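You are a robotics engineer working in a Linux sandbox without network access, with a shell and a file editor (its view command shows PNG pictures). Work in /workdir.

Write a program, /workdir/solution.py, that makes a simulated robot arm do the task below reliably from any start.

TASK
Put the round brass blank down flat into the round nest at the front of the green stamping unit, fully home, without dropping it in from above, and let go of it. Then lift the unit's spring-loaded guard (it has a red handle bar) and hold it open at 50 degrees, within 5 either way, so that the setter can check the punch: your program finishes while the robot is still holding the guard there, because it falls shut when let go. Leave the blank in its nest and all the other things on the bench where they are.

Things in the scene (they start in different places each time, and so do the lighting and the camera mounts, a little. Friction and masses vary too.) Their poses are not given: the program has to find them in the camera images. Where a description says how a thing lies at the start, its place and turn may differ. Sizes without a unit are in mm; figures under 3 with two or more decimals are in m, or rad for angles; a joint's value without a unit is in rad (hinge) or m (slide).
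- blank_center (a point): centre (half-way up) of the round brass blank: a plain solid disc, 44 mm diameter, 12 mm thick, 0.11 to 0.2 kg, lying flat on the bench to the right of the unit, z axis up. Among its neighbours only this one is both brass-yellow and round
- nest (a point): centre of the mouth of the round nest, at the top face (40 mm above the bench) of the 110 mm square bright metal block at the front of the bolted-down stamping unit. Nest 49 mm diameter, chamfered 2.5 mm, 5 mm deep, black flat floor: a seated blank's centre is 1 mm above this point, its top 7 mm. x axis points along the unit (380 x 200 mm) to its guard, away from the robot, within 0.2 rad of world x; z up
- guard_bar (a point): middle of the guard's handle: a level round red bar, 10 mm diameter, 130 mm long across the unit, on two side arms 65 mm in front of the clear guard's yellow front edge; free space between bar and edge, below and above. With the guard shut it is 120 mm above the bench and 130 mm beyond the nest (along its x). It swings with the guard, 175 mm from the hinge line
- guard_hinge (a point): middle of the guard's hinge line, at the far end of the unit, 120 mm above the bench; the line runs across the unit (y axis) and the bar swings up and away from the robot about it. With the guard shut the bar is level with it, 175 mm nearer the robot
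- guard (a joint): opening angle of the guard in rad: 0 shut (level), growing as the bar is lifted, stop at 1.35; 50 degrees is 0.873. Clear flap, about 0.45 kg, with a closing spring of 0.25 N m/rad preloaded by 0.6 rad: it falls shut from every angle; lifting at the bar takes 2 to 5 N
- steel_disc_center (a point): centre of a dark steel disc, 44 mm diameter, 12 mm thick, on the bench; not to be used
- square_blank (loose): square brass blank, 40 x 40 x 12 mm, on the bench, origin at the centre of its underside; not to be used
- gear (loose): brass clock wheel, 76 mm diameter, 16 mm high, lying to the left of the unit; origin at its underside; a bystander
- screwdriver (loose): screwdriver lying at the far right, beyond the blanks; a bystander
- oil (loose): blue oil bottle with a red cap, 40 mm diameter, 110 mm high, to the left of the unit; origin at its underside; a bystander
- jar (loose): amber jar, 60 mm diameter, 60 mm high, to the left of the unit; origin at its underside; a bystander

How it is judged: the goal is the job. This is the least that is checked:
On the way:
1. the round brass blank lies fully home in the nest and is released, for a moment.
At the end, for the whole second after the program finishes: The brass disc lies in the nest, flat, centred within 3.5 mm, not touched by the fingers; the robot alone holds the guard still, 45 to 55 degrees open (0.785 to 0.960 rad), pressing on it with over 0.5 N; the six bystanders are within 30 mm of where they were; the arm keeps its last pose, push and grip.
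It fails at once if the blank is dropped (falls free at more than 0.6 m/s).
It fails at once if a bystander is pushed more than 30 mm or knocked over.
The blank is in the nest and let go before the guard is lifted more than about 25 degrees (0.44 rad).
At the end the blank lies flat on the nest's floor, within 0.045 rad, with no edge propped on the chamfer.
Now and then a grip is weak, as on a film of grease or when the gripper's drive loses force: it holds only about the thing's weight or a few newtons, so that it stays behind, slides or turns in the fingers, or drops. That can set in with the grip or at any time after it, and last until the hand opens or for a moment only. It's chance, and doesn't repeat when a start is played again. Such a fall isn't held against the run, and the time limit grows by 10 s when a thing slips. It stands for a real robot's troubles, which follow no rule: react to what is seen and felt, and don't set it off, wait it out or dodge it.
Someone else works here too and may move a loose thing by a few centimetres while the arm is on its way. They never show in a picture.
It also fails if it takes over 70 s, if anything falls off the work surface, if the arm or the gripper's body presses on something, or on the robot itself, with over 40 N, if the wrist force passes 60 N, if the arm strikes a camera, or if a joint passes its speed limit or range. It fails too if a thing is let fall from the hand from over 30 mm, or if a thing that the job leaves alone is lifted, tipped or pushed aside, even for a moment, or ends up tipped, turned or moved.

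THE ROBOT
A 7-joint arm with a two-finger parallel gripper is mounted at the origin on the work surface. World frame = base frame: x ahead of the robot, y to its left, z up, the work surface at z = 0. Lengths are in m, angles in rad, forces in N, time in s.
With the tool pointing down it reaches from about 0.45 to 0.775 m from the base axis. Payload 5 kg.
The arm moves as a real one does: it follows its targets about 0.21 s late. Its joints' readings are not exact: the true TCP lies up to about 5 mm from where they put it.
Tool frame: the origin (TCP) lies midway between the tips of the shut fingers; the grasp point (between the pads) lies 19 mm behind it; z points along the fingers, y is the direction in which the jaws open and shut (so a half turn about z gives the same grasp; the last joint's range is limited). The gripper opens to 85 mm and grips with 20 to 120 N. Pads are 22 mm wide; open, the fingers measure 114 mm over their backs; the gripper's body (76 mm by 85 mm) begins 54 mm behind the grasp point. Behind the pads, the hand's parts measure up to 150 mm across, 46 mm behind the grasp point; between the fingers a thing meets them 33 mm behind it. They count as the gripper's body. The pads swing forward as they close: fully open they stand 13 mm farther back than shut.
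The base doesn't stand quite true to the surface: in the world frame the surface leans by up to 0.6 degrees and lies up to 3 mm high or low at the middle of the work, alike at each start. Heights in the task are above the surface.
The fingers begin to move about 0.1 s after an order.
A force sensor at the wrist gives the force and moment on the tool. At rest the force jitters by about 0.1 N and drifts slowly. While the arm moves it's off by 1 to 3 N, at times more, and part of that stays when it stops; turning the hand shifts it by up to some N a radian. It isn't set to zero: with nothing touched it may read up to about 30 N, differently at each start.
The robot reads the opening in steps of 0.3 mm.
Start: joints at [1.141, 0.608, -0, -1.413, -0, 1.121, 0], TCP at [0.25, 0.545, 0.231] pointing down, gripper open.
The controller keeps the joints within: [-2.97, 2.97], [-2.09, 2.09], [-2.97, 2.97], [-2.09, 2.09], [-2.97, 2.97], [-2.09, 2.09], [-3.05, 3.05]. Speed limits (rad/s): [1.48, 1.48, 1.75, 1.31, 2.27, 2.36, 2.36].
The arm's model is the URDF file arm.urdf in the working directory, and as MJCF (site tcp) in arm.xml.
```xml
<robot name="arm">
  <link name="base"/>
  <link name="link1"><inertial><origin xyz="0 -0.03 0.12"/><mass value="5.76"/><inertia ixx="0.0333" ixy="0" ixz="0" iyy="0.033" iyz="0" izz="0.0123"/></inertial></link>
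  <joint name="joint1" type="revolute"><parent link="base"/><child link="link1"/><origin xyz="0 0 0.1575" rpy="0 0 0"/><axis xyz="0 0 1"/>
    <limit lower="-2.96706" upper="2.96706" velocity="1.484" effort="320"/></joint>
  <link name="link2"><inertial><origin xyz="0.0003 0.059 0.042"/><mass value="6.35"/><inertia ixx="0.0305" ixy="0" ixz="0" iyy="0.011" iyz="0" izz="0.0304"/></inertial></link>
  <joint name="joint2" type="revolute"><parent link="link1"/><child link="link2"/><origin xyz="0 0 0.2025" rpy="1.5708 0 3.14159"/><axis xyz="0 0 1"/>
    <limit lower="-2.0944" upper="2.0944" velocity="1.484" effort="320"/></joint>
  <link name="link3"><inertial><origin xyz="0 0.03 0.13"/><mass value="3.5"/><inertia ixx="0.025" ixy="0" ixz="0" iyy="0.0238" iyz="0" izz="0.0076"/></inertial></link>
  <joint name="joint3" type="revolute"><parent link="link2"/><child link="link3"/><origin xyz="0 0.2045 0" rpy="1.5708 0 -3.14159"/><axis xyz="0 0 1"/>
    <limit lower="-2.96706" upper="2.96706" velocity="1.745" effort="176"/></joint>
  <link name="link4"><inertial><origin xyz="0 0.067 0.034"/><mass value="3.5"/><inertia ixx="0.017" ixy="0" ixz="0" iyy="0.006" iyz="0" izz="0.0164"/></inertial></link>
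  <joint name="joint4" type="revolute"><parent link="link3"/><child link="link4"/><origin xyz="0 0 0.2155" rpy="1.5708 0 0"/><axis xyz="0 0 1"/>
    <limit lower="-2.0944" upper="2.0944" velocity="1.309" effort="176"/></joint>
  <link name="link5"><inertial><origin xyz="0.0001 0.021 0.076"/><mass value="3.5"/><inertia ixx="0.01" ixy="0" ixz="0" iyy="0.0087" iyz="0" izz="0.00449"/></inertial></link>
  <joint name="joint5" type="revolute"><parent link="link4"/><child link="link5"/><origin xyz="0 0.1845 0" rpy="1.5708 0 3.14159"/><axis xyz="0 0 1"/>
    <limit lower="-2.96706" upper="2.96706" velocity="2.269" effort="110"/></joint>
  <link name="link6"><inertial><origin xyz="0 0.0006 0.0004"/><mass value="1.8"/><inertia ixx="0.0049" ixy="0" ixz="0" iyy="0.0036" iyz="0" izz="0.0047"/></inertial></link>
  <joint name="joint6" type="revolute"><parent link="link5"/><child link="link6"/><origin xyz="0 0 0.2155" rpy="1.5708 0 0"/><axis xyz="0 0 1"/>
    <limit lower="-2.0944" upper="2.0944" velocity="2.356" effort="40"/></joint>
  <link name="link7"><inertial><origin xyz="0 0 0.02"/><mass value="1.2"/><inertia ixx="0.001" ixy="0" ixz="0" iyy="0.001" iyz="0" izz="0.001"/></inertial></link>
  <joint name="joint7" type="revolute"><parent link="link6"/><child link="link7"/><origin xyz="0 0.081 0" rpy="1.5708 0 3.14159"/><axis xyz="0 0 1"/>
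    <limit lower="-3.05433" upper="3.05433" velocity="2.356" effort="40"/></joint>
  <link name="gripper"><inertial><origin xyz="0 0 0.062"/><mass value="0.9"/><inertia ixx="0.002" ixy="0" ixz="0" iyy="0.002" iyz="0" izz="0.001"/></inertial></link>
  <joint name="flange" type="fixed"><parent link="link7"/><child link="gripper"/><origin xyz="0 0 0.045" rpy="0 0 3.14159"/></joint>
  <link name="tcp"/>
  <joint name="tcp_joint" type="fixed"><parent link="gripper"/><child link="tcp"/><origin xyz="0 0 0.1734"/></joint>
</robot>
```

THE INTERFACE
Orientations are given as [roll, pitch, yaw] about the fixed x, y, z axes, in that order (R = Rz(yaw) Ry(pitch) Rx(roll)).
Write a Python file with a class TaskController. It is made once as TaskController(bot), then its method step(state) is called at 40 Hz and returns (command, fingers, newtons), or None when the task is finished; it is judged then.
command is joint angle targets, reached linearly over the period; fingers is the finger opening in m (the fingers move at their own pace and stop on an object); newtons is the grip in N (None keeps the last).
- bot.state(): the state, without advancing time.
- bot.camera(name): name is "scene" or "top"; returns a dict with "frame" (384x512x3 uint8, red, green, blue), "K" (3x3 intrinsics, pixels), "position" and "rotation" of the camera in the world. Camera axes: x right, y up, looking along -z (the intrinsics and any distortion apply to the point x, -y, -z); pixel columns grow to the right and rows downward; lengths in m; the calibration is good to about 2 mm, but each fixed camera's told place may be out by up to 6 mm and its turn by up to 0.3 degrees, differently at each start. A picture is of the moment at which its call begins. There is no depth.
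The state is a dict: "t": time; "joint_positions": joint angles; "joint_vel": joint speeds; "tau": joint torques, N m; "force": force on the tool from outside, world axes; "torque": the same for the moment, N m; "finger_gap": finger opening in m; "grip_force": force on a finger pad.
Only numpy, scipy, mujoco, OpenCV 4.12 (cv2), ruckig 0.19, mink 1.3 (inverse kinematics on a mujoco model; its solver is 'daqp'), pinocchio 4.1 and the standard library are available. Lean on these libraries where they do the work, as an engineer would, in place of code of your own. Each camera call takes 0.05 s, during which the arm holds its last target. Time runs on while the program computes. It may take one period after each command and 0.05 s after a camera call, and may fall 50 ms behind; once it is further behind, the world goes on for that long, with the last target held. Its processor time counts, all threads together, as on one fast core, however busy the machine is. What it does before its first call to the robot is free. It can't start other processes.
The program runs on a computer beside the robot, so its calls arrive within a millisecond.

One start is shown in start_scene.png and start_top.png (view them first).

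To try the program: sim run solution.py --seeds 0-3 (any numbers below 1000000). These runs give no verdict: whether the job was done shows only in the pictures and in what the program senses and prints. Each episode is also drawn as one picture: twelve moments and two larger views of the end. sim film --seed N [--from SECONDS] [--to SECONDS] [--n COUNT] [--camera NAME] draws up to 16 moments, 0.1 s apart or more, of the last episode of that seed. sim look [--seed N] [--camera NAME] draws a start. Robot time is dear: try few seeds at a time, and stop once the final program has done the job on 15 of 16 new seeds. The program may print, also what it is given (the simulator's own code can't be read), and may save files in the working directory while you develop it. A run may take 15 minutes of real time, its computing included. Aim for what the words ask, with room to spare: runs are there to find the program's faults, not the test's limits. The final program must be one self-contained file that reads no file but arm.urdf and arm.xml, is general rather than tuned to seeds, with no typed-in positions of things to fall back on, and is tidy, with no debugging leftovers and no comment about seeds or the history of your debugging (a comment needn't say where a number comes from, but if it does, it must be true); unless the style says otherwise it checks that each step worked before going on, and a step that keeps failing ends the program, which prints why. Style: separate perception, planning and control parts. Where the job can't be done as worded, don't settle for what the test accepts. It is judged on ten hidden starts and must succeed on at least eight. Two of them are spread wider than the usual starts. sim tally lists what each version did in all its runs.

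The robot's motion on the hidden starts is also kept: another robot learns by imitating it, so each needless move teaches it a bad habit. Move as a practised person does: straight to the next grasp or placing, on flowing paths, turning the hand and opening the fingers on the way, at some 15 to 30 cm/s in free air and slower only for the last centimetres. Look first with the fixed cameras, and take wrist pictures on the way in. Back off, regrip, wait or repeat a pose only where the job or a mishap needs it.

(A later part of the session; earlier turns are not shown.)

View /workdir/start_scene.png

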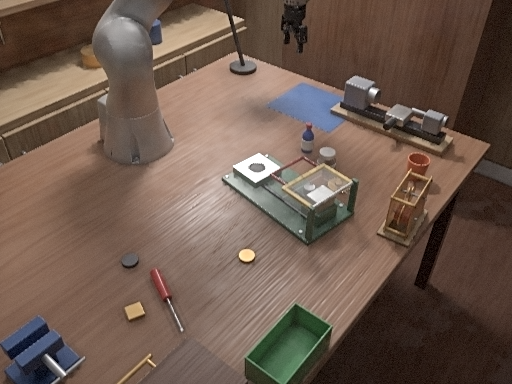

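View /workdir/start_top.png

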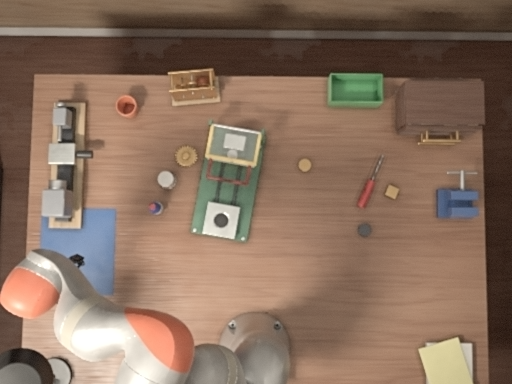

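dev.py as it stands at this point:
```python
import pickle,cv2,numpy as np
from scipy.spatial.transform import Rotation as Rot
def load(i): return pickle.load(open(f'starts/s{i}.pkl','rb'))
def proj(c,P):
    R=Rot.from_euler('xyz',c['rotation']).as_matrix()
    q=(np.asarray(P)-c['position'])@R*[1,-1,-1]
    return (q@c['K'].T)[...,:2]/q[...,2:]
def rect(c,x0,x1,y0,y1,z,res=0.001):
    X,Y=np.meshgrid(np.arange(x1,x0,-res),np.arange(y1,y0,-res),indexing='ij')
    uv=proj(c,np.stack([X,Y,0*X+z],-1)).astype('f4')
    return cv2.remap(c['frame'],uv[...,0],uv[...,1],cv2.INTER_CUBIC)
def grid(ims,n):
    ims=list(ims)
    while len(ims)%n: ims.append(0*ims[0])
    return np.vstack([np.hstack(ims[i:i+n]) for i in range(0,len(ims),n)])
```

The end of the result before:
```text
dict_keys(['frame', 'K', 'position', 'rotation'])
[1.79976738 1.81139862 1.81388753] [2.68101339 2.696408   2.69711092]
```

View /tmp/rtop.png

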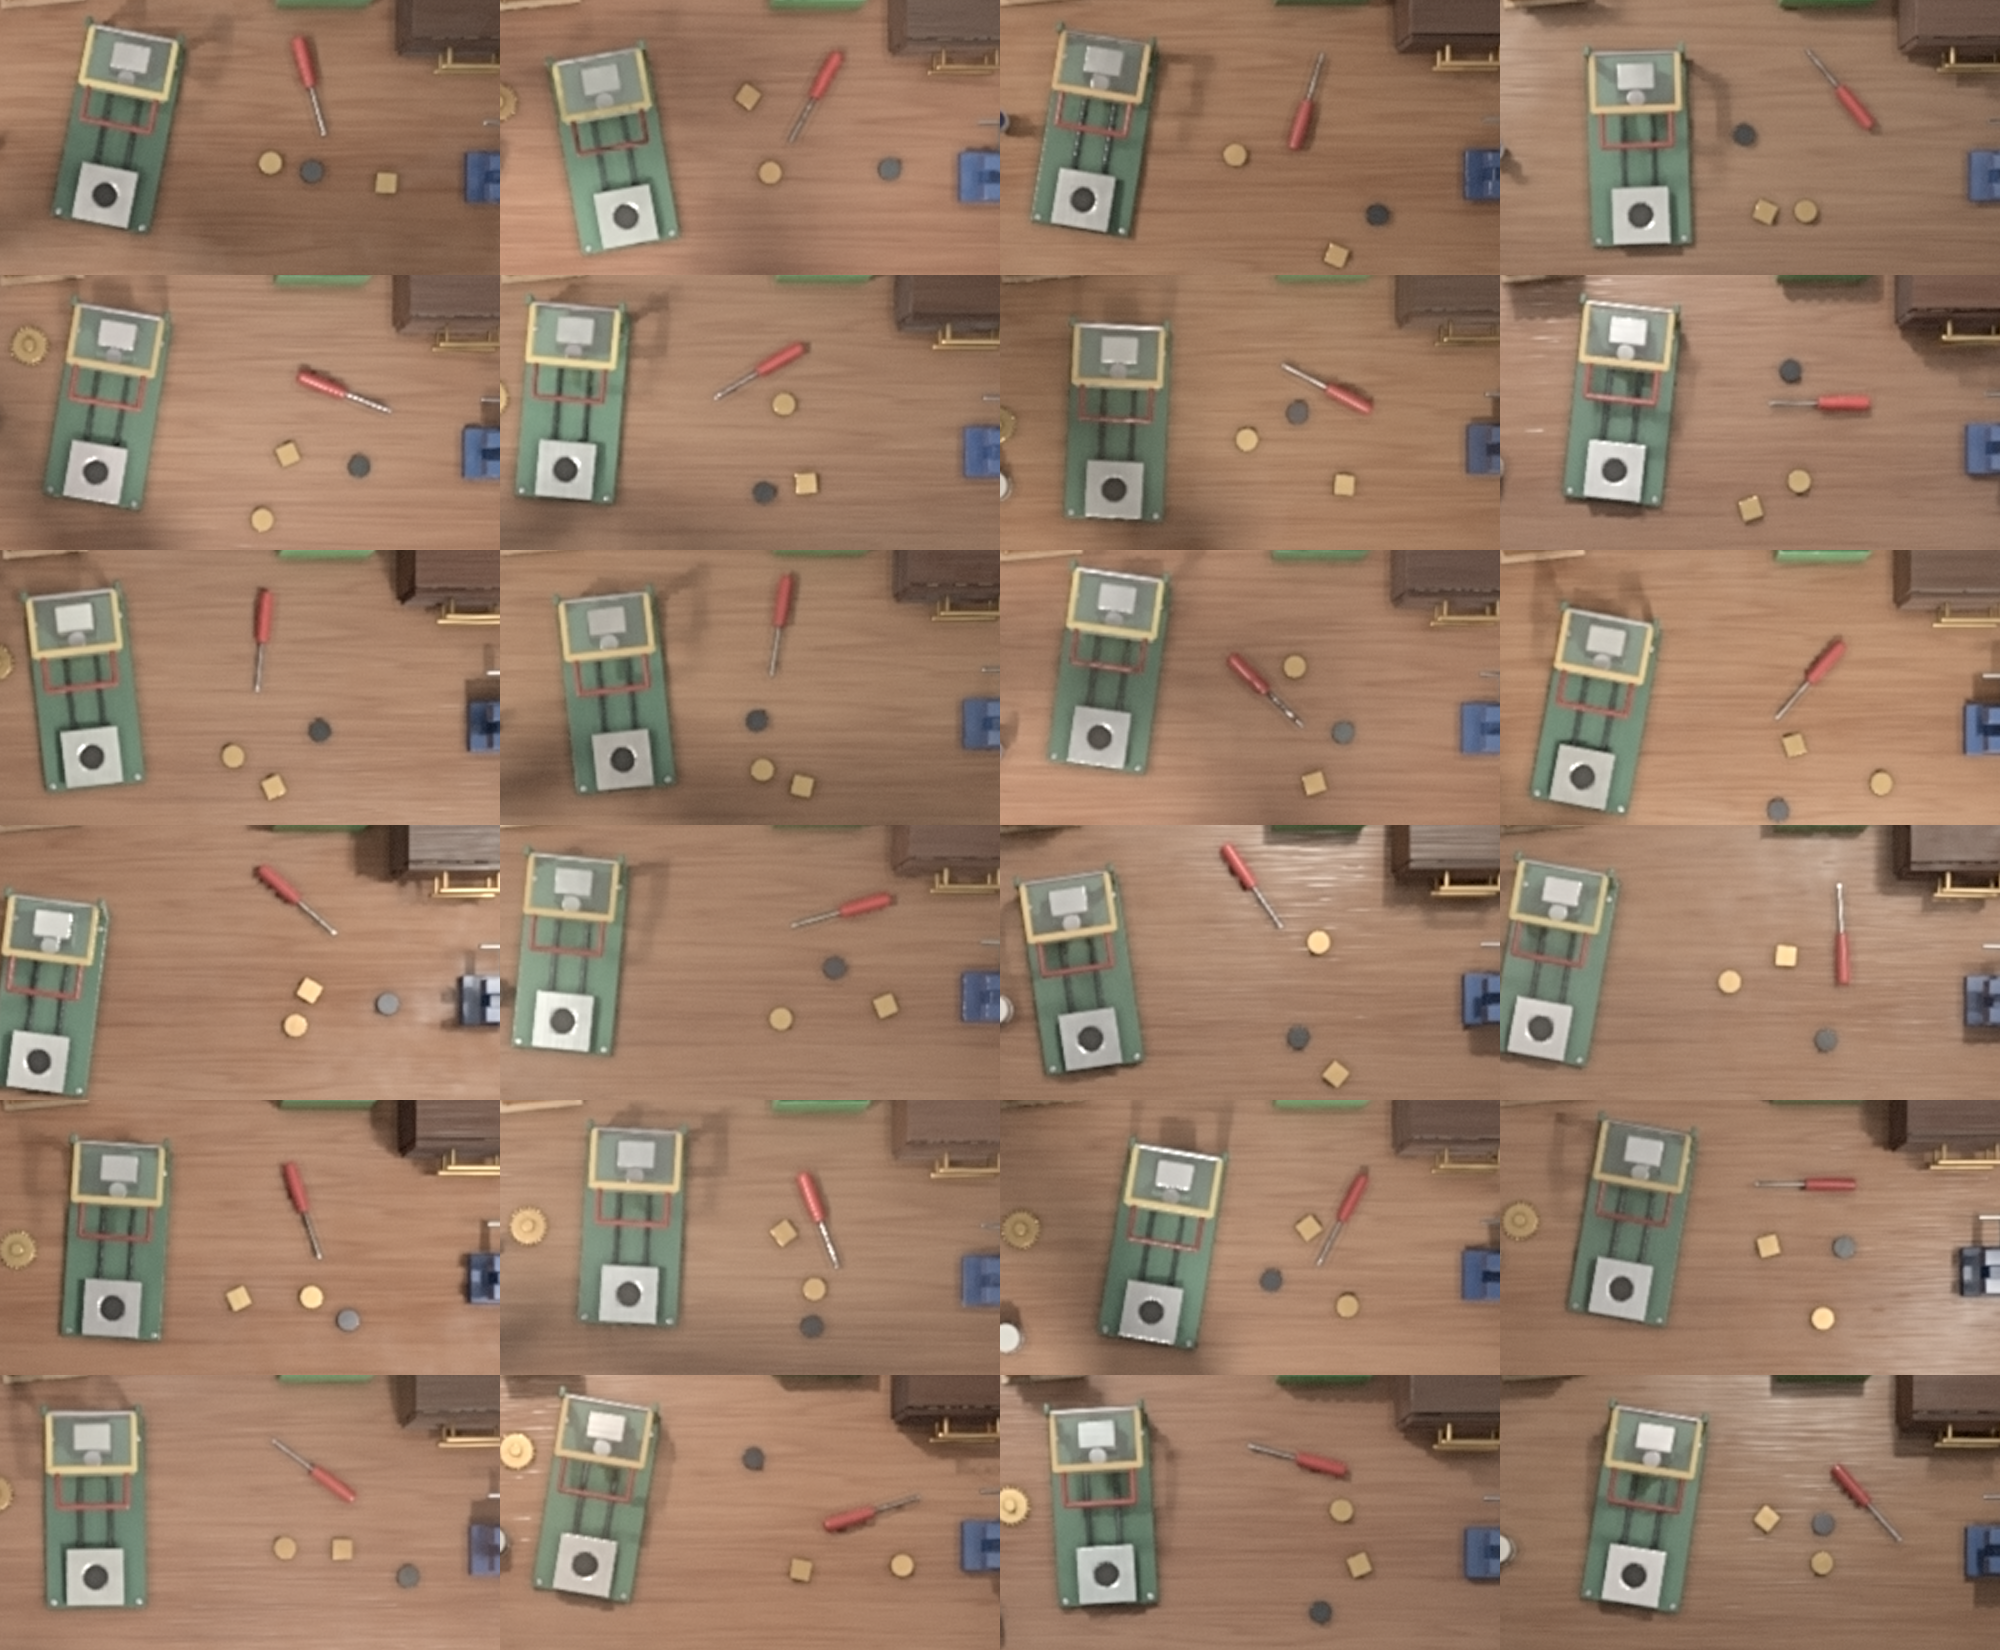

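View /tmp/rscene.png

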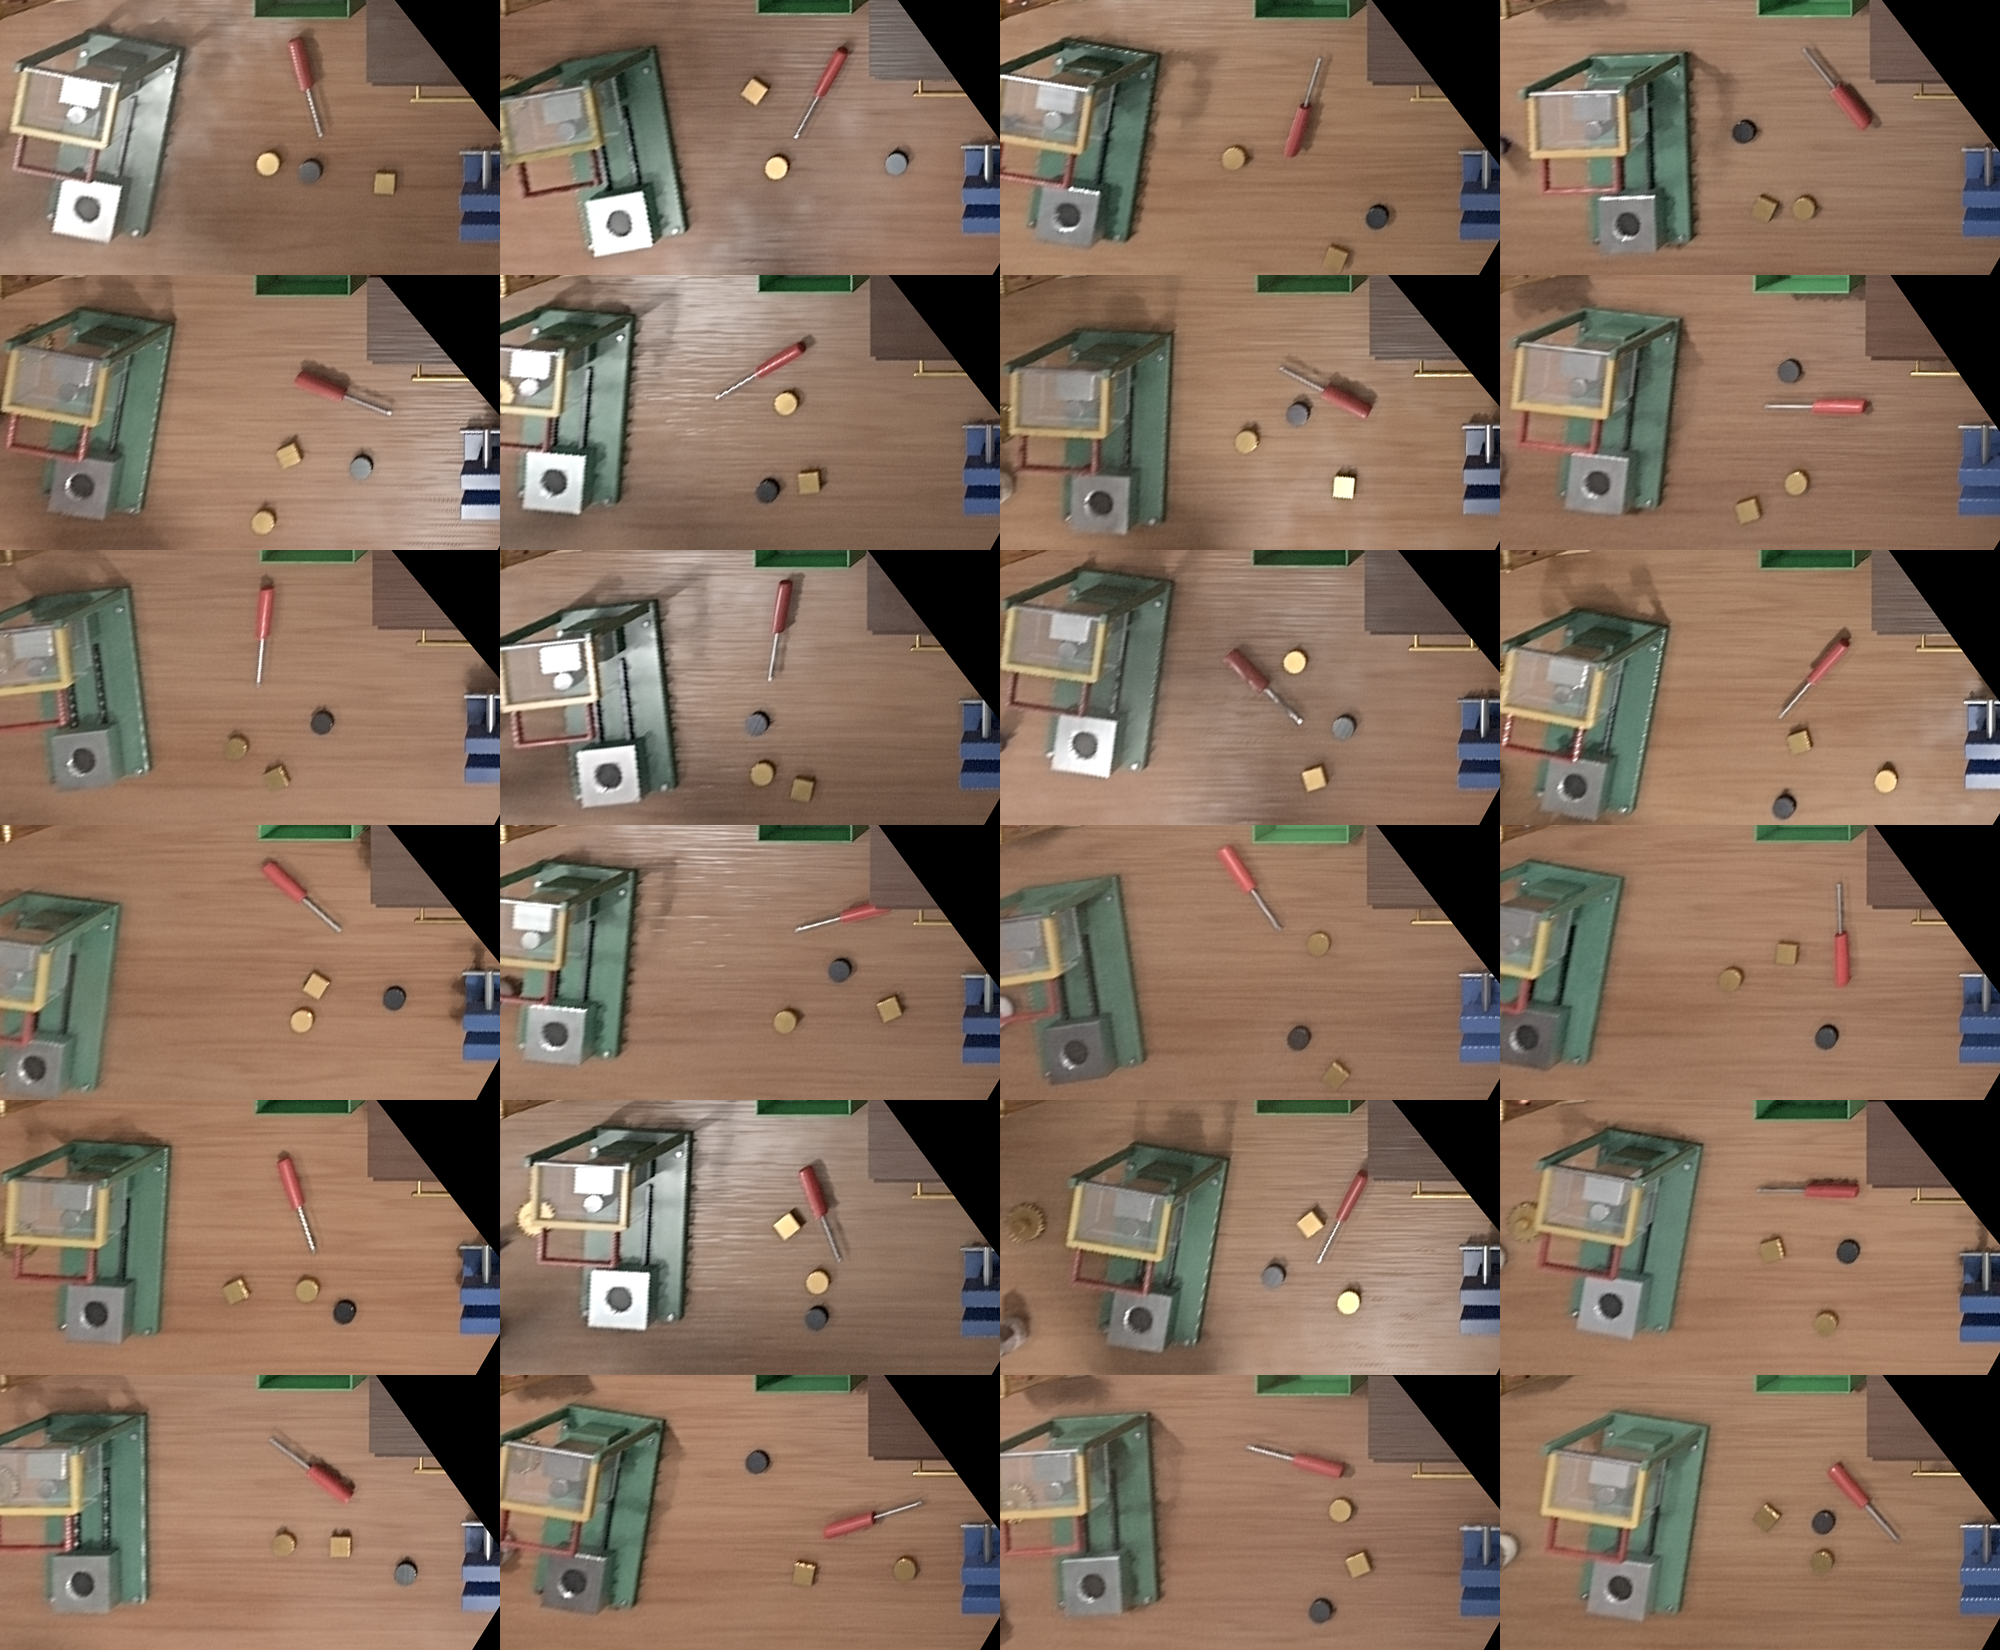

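```bash
cd /workdir; python -c "
from dev import *
def f(im):
  im=im.astype('f4');R,G,B=im.transpose(2,0,1);s=R+G+B+30
  y=np.minimum((2*G-R-B)/s+0.04,(G-B)/s-0.02+0*R)
  y=np.minimum(y,(R-B)/s)
  return np.clip(y*2000+60,0,255).astype('u1')
for cam in ('top','scene'):
  cv2.imwrite(f'/tmp/r{cam}.png',grid([f(rect(load(i)[cam][0],.3,.85,-.7,.3,.012,.002)) for i in range(24)],4))
ims=[]
for i in range(12):
  d=load(i)
  for cam in ('top','scene'):
    c=d[cam][0]
    a=rect(c,.3,.6,-.1,.3,.04,.002).min(2).astype('f4') if cam=='top' else a
    if cam=='top':
      k=np.hypot(*np.mgrid[-25:26,-25:26])*2; K=((k>32)&(k<50))/((k>32)&(k<50)).sum()-(k<18)/(k<18).sum()
      r,cc=np.unravel_index(cv2.filter2D(a,-1,K).argmax(),a.shape); P=[.6-r*.002,.3-cc*.002,.04]; print(i,P,np.hypot(*P[:2]))
    u,v=proj(c,P).astype(int)
    ims.append(cv2.resize(c['frame'][v-24:v+24,u-32:u+32,::-1],None,fx=5,fy=5,interpolation=cv2.INTER_NEAREST))
cv2.imwrite('/tmp/n.png',grid(ims,6))
"
```

View /tmp/rscene.png

View /tmp/n.png

```text
0 [np.float64(0.45799999999999996), np.float64(0.086), 0.04] 0.46600429182572983
1 [np.float64(0.414), np.float64(0.05199999999999999), 0.04] 0.4172529209005013
2 [np.float64(0.45399999999999996), np.float64(0.13399999999999998), 0.04] 0.4733624404196006
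3 [np.float64(0.424), np.float64(0.021999999999999964), 0.04] 0.4245703710811672
4 [np.float64(0.45799999999999996), np.float64(0.10399999999999998), 0.04] 0.4696594510919587
5 [np.float64(0.45799999999999996), np.float64(0.16999999999999998), 0.04] 0.4885324963602728
6 [np.float64(0.424), np.float64(0.06999999999999998), 0.04] 0.429739455949765
7 [np.float64(0.46199999999999997), np.float64(0.06999999999999998), 0.04] 0.46727293951180177
8 [np.float64(0.43799999999999994), np.float64(0.11199999999999999), 0.04] 0.45209291080484765
9 [np.float64(0.42799999999999994), np.float64(0.05199999999999999), 0.04] 0.4311473066134125
10 [np.float64(0.47), np.float64(0.10199999999999998), 0.04] 0.48094074479087334
11 [np.float64(0.39999999999999997), np.float64(0.13199999999999998), 0.04] 0.4212172835960082
```

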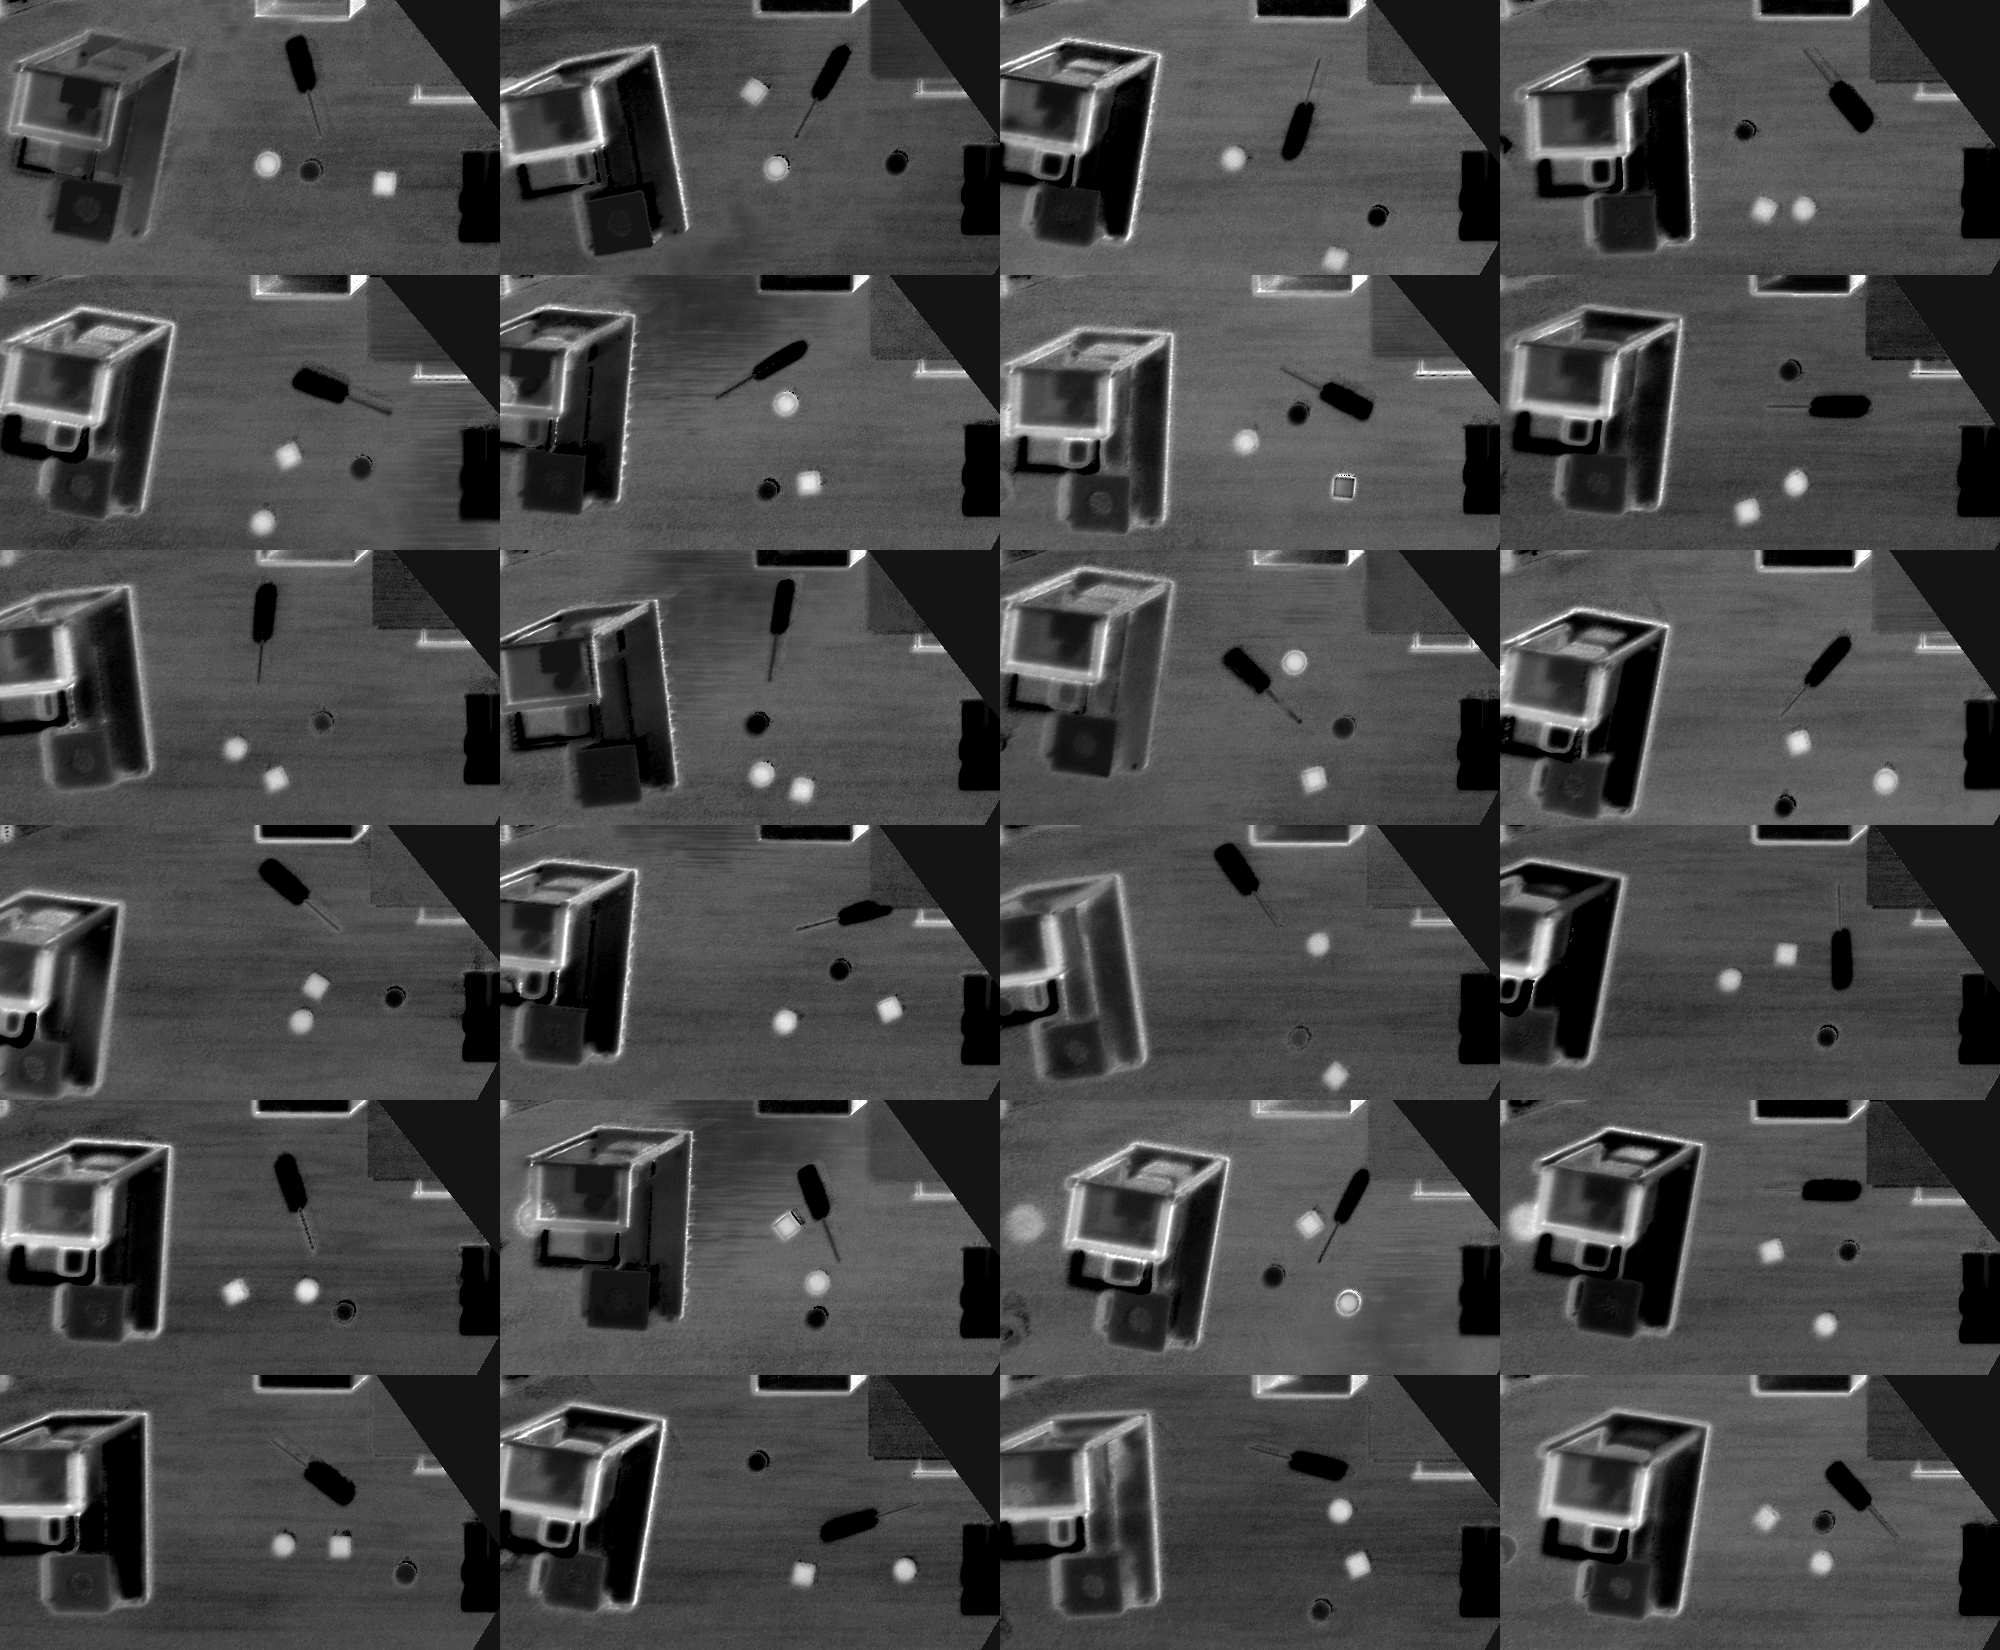

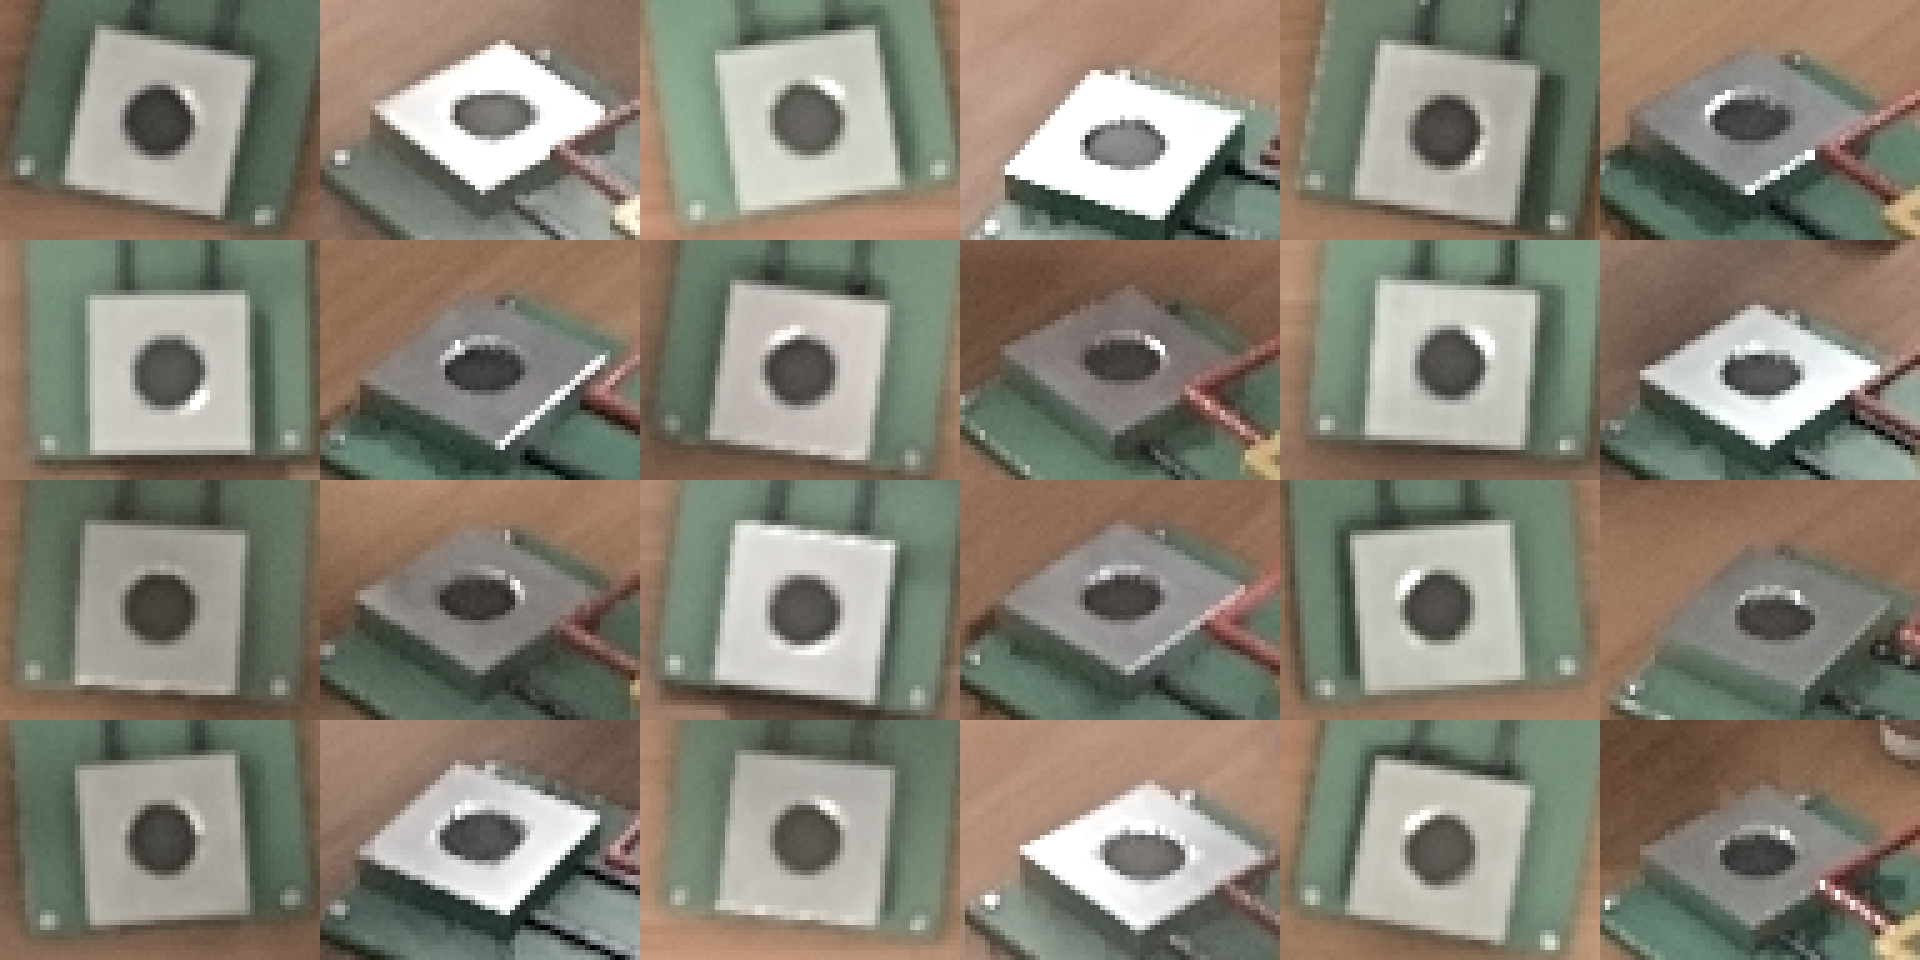

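```bash
cd /workdir; cat > exp1.py <<'E'
import numpy as np, cv2, pickle, time, mujoco, mink
from scipy.spatial.transform import Rotation as Rot
from scipy.interpolate import BSpline
from ruckig import Ruckig, InputParameter, OutputParameter, Result
DT=.025
def proj(c,P):
    R=Rot.from_euler('xyz',c['rotation']).as_matrix()
    q=(np.asarray(P)-c['position'])@R*[1,-1,-1]
    return (q@c['K'].T)[...,:2]/q[...,2:]
def rect(c,x0,x1,y0,y1,z,res):
    X,Y=np.meshgrid(np.arange(x0,x1,res),np.arange(y0,y1,res),indexing='ij')
    uv=proj(c,np.stack([X,Y,0*X+z],-1)).astype('f4')
    return cv2.remap(c['frame'],uv[...,0],uv[...,1],cv2.INTER_CUBIC).astype('f4')
def brass(im):
    R,G,B=im.transpose(2,0,1);s=R+G+B+30
    return np.minimum(np.minimum((2*G-R-B)/s+0.04,(G-B)/s-0.02),(R-B)/s)
def peak(c,P,rad,f,K):
    a=cv2.filter2D(f(rect(c,P[0]-rad-.05,P[0]+rad+.05,P[1]-rad-.05,P[1]+rad+.05,P[2],.001)),-1,K)[50:-50,50:-50]
    i,j=np.unravel_index(a.argmax(),a.shape); return np.array([P[0]-rad+i*.001,P[1]-rad+j*.001,P[2]])
k=np.hypot(*np.mgrid[-50:51,-50:51])
KN=((k>32)&(k<50))/((k>32)&(k<50)).sum()-(k<23)/(k<23).sum()
KB=(k<22)/(k<22).sum()
def R_of(h,t): return Rot.from_euler('ZYZ',[h,np.pi-t,np.pi/2])
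class TaskController:
    def __init__(s,bot):
        s.bot=bot; s.m=mujoco.MjModel.from_xml_path('arm.xml'); s.c=mink.Configuration(s.m); s.f=mink.Configuration(s.m)
        s.task=mink.FrameTask('tcp','site',10.,1.); s.post=mink.PostureTask(s.m,[0,0,1,0,0,0,0]); s.post.set_target(np.zeros(7))
        s.lim=[mink.ConfigurationLimit(s.m,min_distance_from_limits=.006)]
        s.log=[];s.pics=[];s.gap=.085;s.N=40;s.tag=''
        s.st=bot.state(); s.c.update(s.st['joint_positions'])
        T=s.c.get_transform_frame_to_world('tcp','site'); y=T.rotation().as_matrix()[:,1]
        s.pose=np.r_[T.translation(),np.arctan2(-y[1],-y[0]),0]
        print(T.rotation().as_matrix().round(2),R_of(*s.pose[3:]).as_matrix().round(2),s.pose)
        s.g=s.run()
    def tcp(s):
        s.f.update(s.st['joint_positions']); return s.f.get_transform_frame_to_world('tcp','site').translation().copy()
    def pic(s,n):
        st=s.bot.state(); c=s.bot.camera(n); s.pics.append((n,s.tag,st,c)); return c
    def go(s,pts,h,t=0,v=.28,pics=()):
        pts=np.array([s.pose[:3],*pts]);n=len(pts);kk=min(2,n-1)
        sp=BSpline(np.r_[[0]*kk,np.linspace(0,1,n-kk+1),[1]*kk],pts,kk)(np.linspace(0,1,300))
        S=np.r_[0,np.linalg.norm(np.diff(sp,axis=0),axis=1).cumsum()];L=S[-1]
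        o=Ruckig(1,DT);i=InputParameter(1);u=OutputParameter(1);i.current_position=[0];i.target_position=[L];i.max_velocity=[v];i.max_acceleration=[.6];i.max_jerk=[4]
        a0=s.pose[3:].copy();pics=list(pics)
        while True:
            r=o.update(i,u);u.pass_to_input(i);x=u.new_position[0];w=min(1,x/L/.85);w=w*w*(3-2*w)
            s.pose=np.r_[[np.interp(x,S,c) for c in sp.T],a0+w*(np.array([h,t])-a0)]
            yield
            if pics and L-x<pics[0]: pics.pop(0); s.pic('scene')
            if r!=Result.Working: break
    def wait(s,T):
        for _ in range(int(T/DT)): yield
    def touch(s,v,F,depth):
        f0=None;z0=s.pose[2]
        for n in range(9999):
            s.pose[2]-=v*DT; yield
            if n==12: f0=s.st['force'][2]
            if f0 is not None and s.st['force'][2]-f0>F or s.pose[2]<z0-depth: break
        print(s.tag,'touch',s.tcp(),s.pose,s.st['t'])
        s.pose[2]=s.tcp()[2]
    def run(s):
        top=s.pic('top');sc=s.pic('scene')
        n1=peak(top,[.44,.1,.04],.15,lambda a:a.min(2),KN);n2=peak(sc,n1,.025,lambda a:a.min(2),KN)
        b1=peak(top,[.524,-.24,.012],.04,brass,KB);b2=peak(sc,b1-[0,0,.004],.025,brass,KB)
        print(n1,n2,b1,b2);n=(n1+n2)/2;b=(b1+b2)/2
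        h=s.pose[3]; h=h+((np.radians(49)-h)%np.pi)-np.pi
        s.gap=.07;s.tag='go'
        yield from s.go([[.5,.2,.22],[b[0],b[1],.17],[b[0],b[1],.025]],h,pics=[.7,.5,.3,.2,.12,.06,.02])
        s.tag='bench';s.pic('top');yield from s.touch(.012,3,.04)
        yield from s.wait(.6);s.pic('scene')
        z=s.pose[2];s.tag='rise'
        yield from s.go([s.pose[:3]+[0,0,.012]],h,v=.05)
        s.gap=.02;s.tag='close';yield from s.wait(1);s.pic('scene')
        s.tag='carry';p=s.pose[:3]
        yield from s.go([p+[0,0,.06],[(p[0]+n[0])/2+.01,(p[1]+n[1])/2,.08],[n[0],n[1],.085],[n[0],n[1],z+.012+.05]],h-.17,pics=[.35,.25,.15,.1,.05,.02])
        s.tag='hover';yield from s.wait(.5);s.pic('scene');s.pic('top')
        s.tag='nest';yield from s.touch(.012,3,.03)
        yield from s.wait(.6);s.pic('scene')
        s.gap=.06;s.tag='open';yield from s.wait(.6);s.pic('scene')
        s.tag='up';yield from s.go([s.pose[:3]+[0,0,.1],s.pose[:3]+[.08,0,.13]],h-.8,.35,pics=[.12,.08])
        yield from s.wait(.5);s.pic('scene');s.pic('top')
    def step(s,st):
        s.st=st
        try: next(s.g)
        except StopIteration:
            pickle.dump((s.log,s.pics),open('data/exp.pkl','wb')); return None
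        s.task.set_target(mink.SE3.from_rotation_and_translation(mink.SO3.from_matrix(R_of(*s.pose[3:]).as_matrix()),s.pose[:3]))
        for _ in range(3): s.c.integrate_inplace(mink.solve_ik(s.c,[s.task,s.post],DT,'daqp',1e-6,limits=s.lim),DT)
        s.log.append(dict(st,tag=s.tag,pose=s.pose.copy(),cmd=s.c.q.copy(),tcp=s.tcp()))
        return s.c.q.copy(),s.gap,s.N
E
python - <<'E'
import numpy as np,mujoco,mink
from exp1 import *
m=mujoco.MjModel.from_xml_path('arm.xml');c=mink.Configuration(m);c.update(np.array([1.141, 0.608, -0, -1.413, -0, 1.121, 0]))
T=c.get_transform_frame_to_world('tcp','site');R=T.rotation().as_matrix();print(R.round(2));y=R[:,1]
print(R_of(np.arctan2(-y[1],-y[0]),0).as_matrix().round(2));print(R_of(0,.3).as_matrix().round(2))
from dev import load
print(peak(load(0)['top'][0],[.524,-.24,.012],.04,brass,KB))
E
```

```text
[[ 0.42  0.91 -0.  ]
 [ 0.91 -0.42 -0.  ]
 [-0.   -0.   -1.  ]]
[[-0.42 -0.91 -0.  ]
 [-0.91  0.42  0.  ]
 [-0.    0.   -1.  ]]
[[-0.    0.96  0.3 ]
 [ 1.    0.    0.  ]
 [-0.    0.3  -0.96]]
[ 0.525 -0.24   0.012]
```

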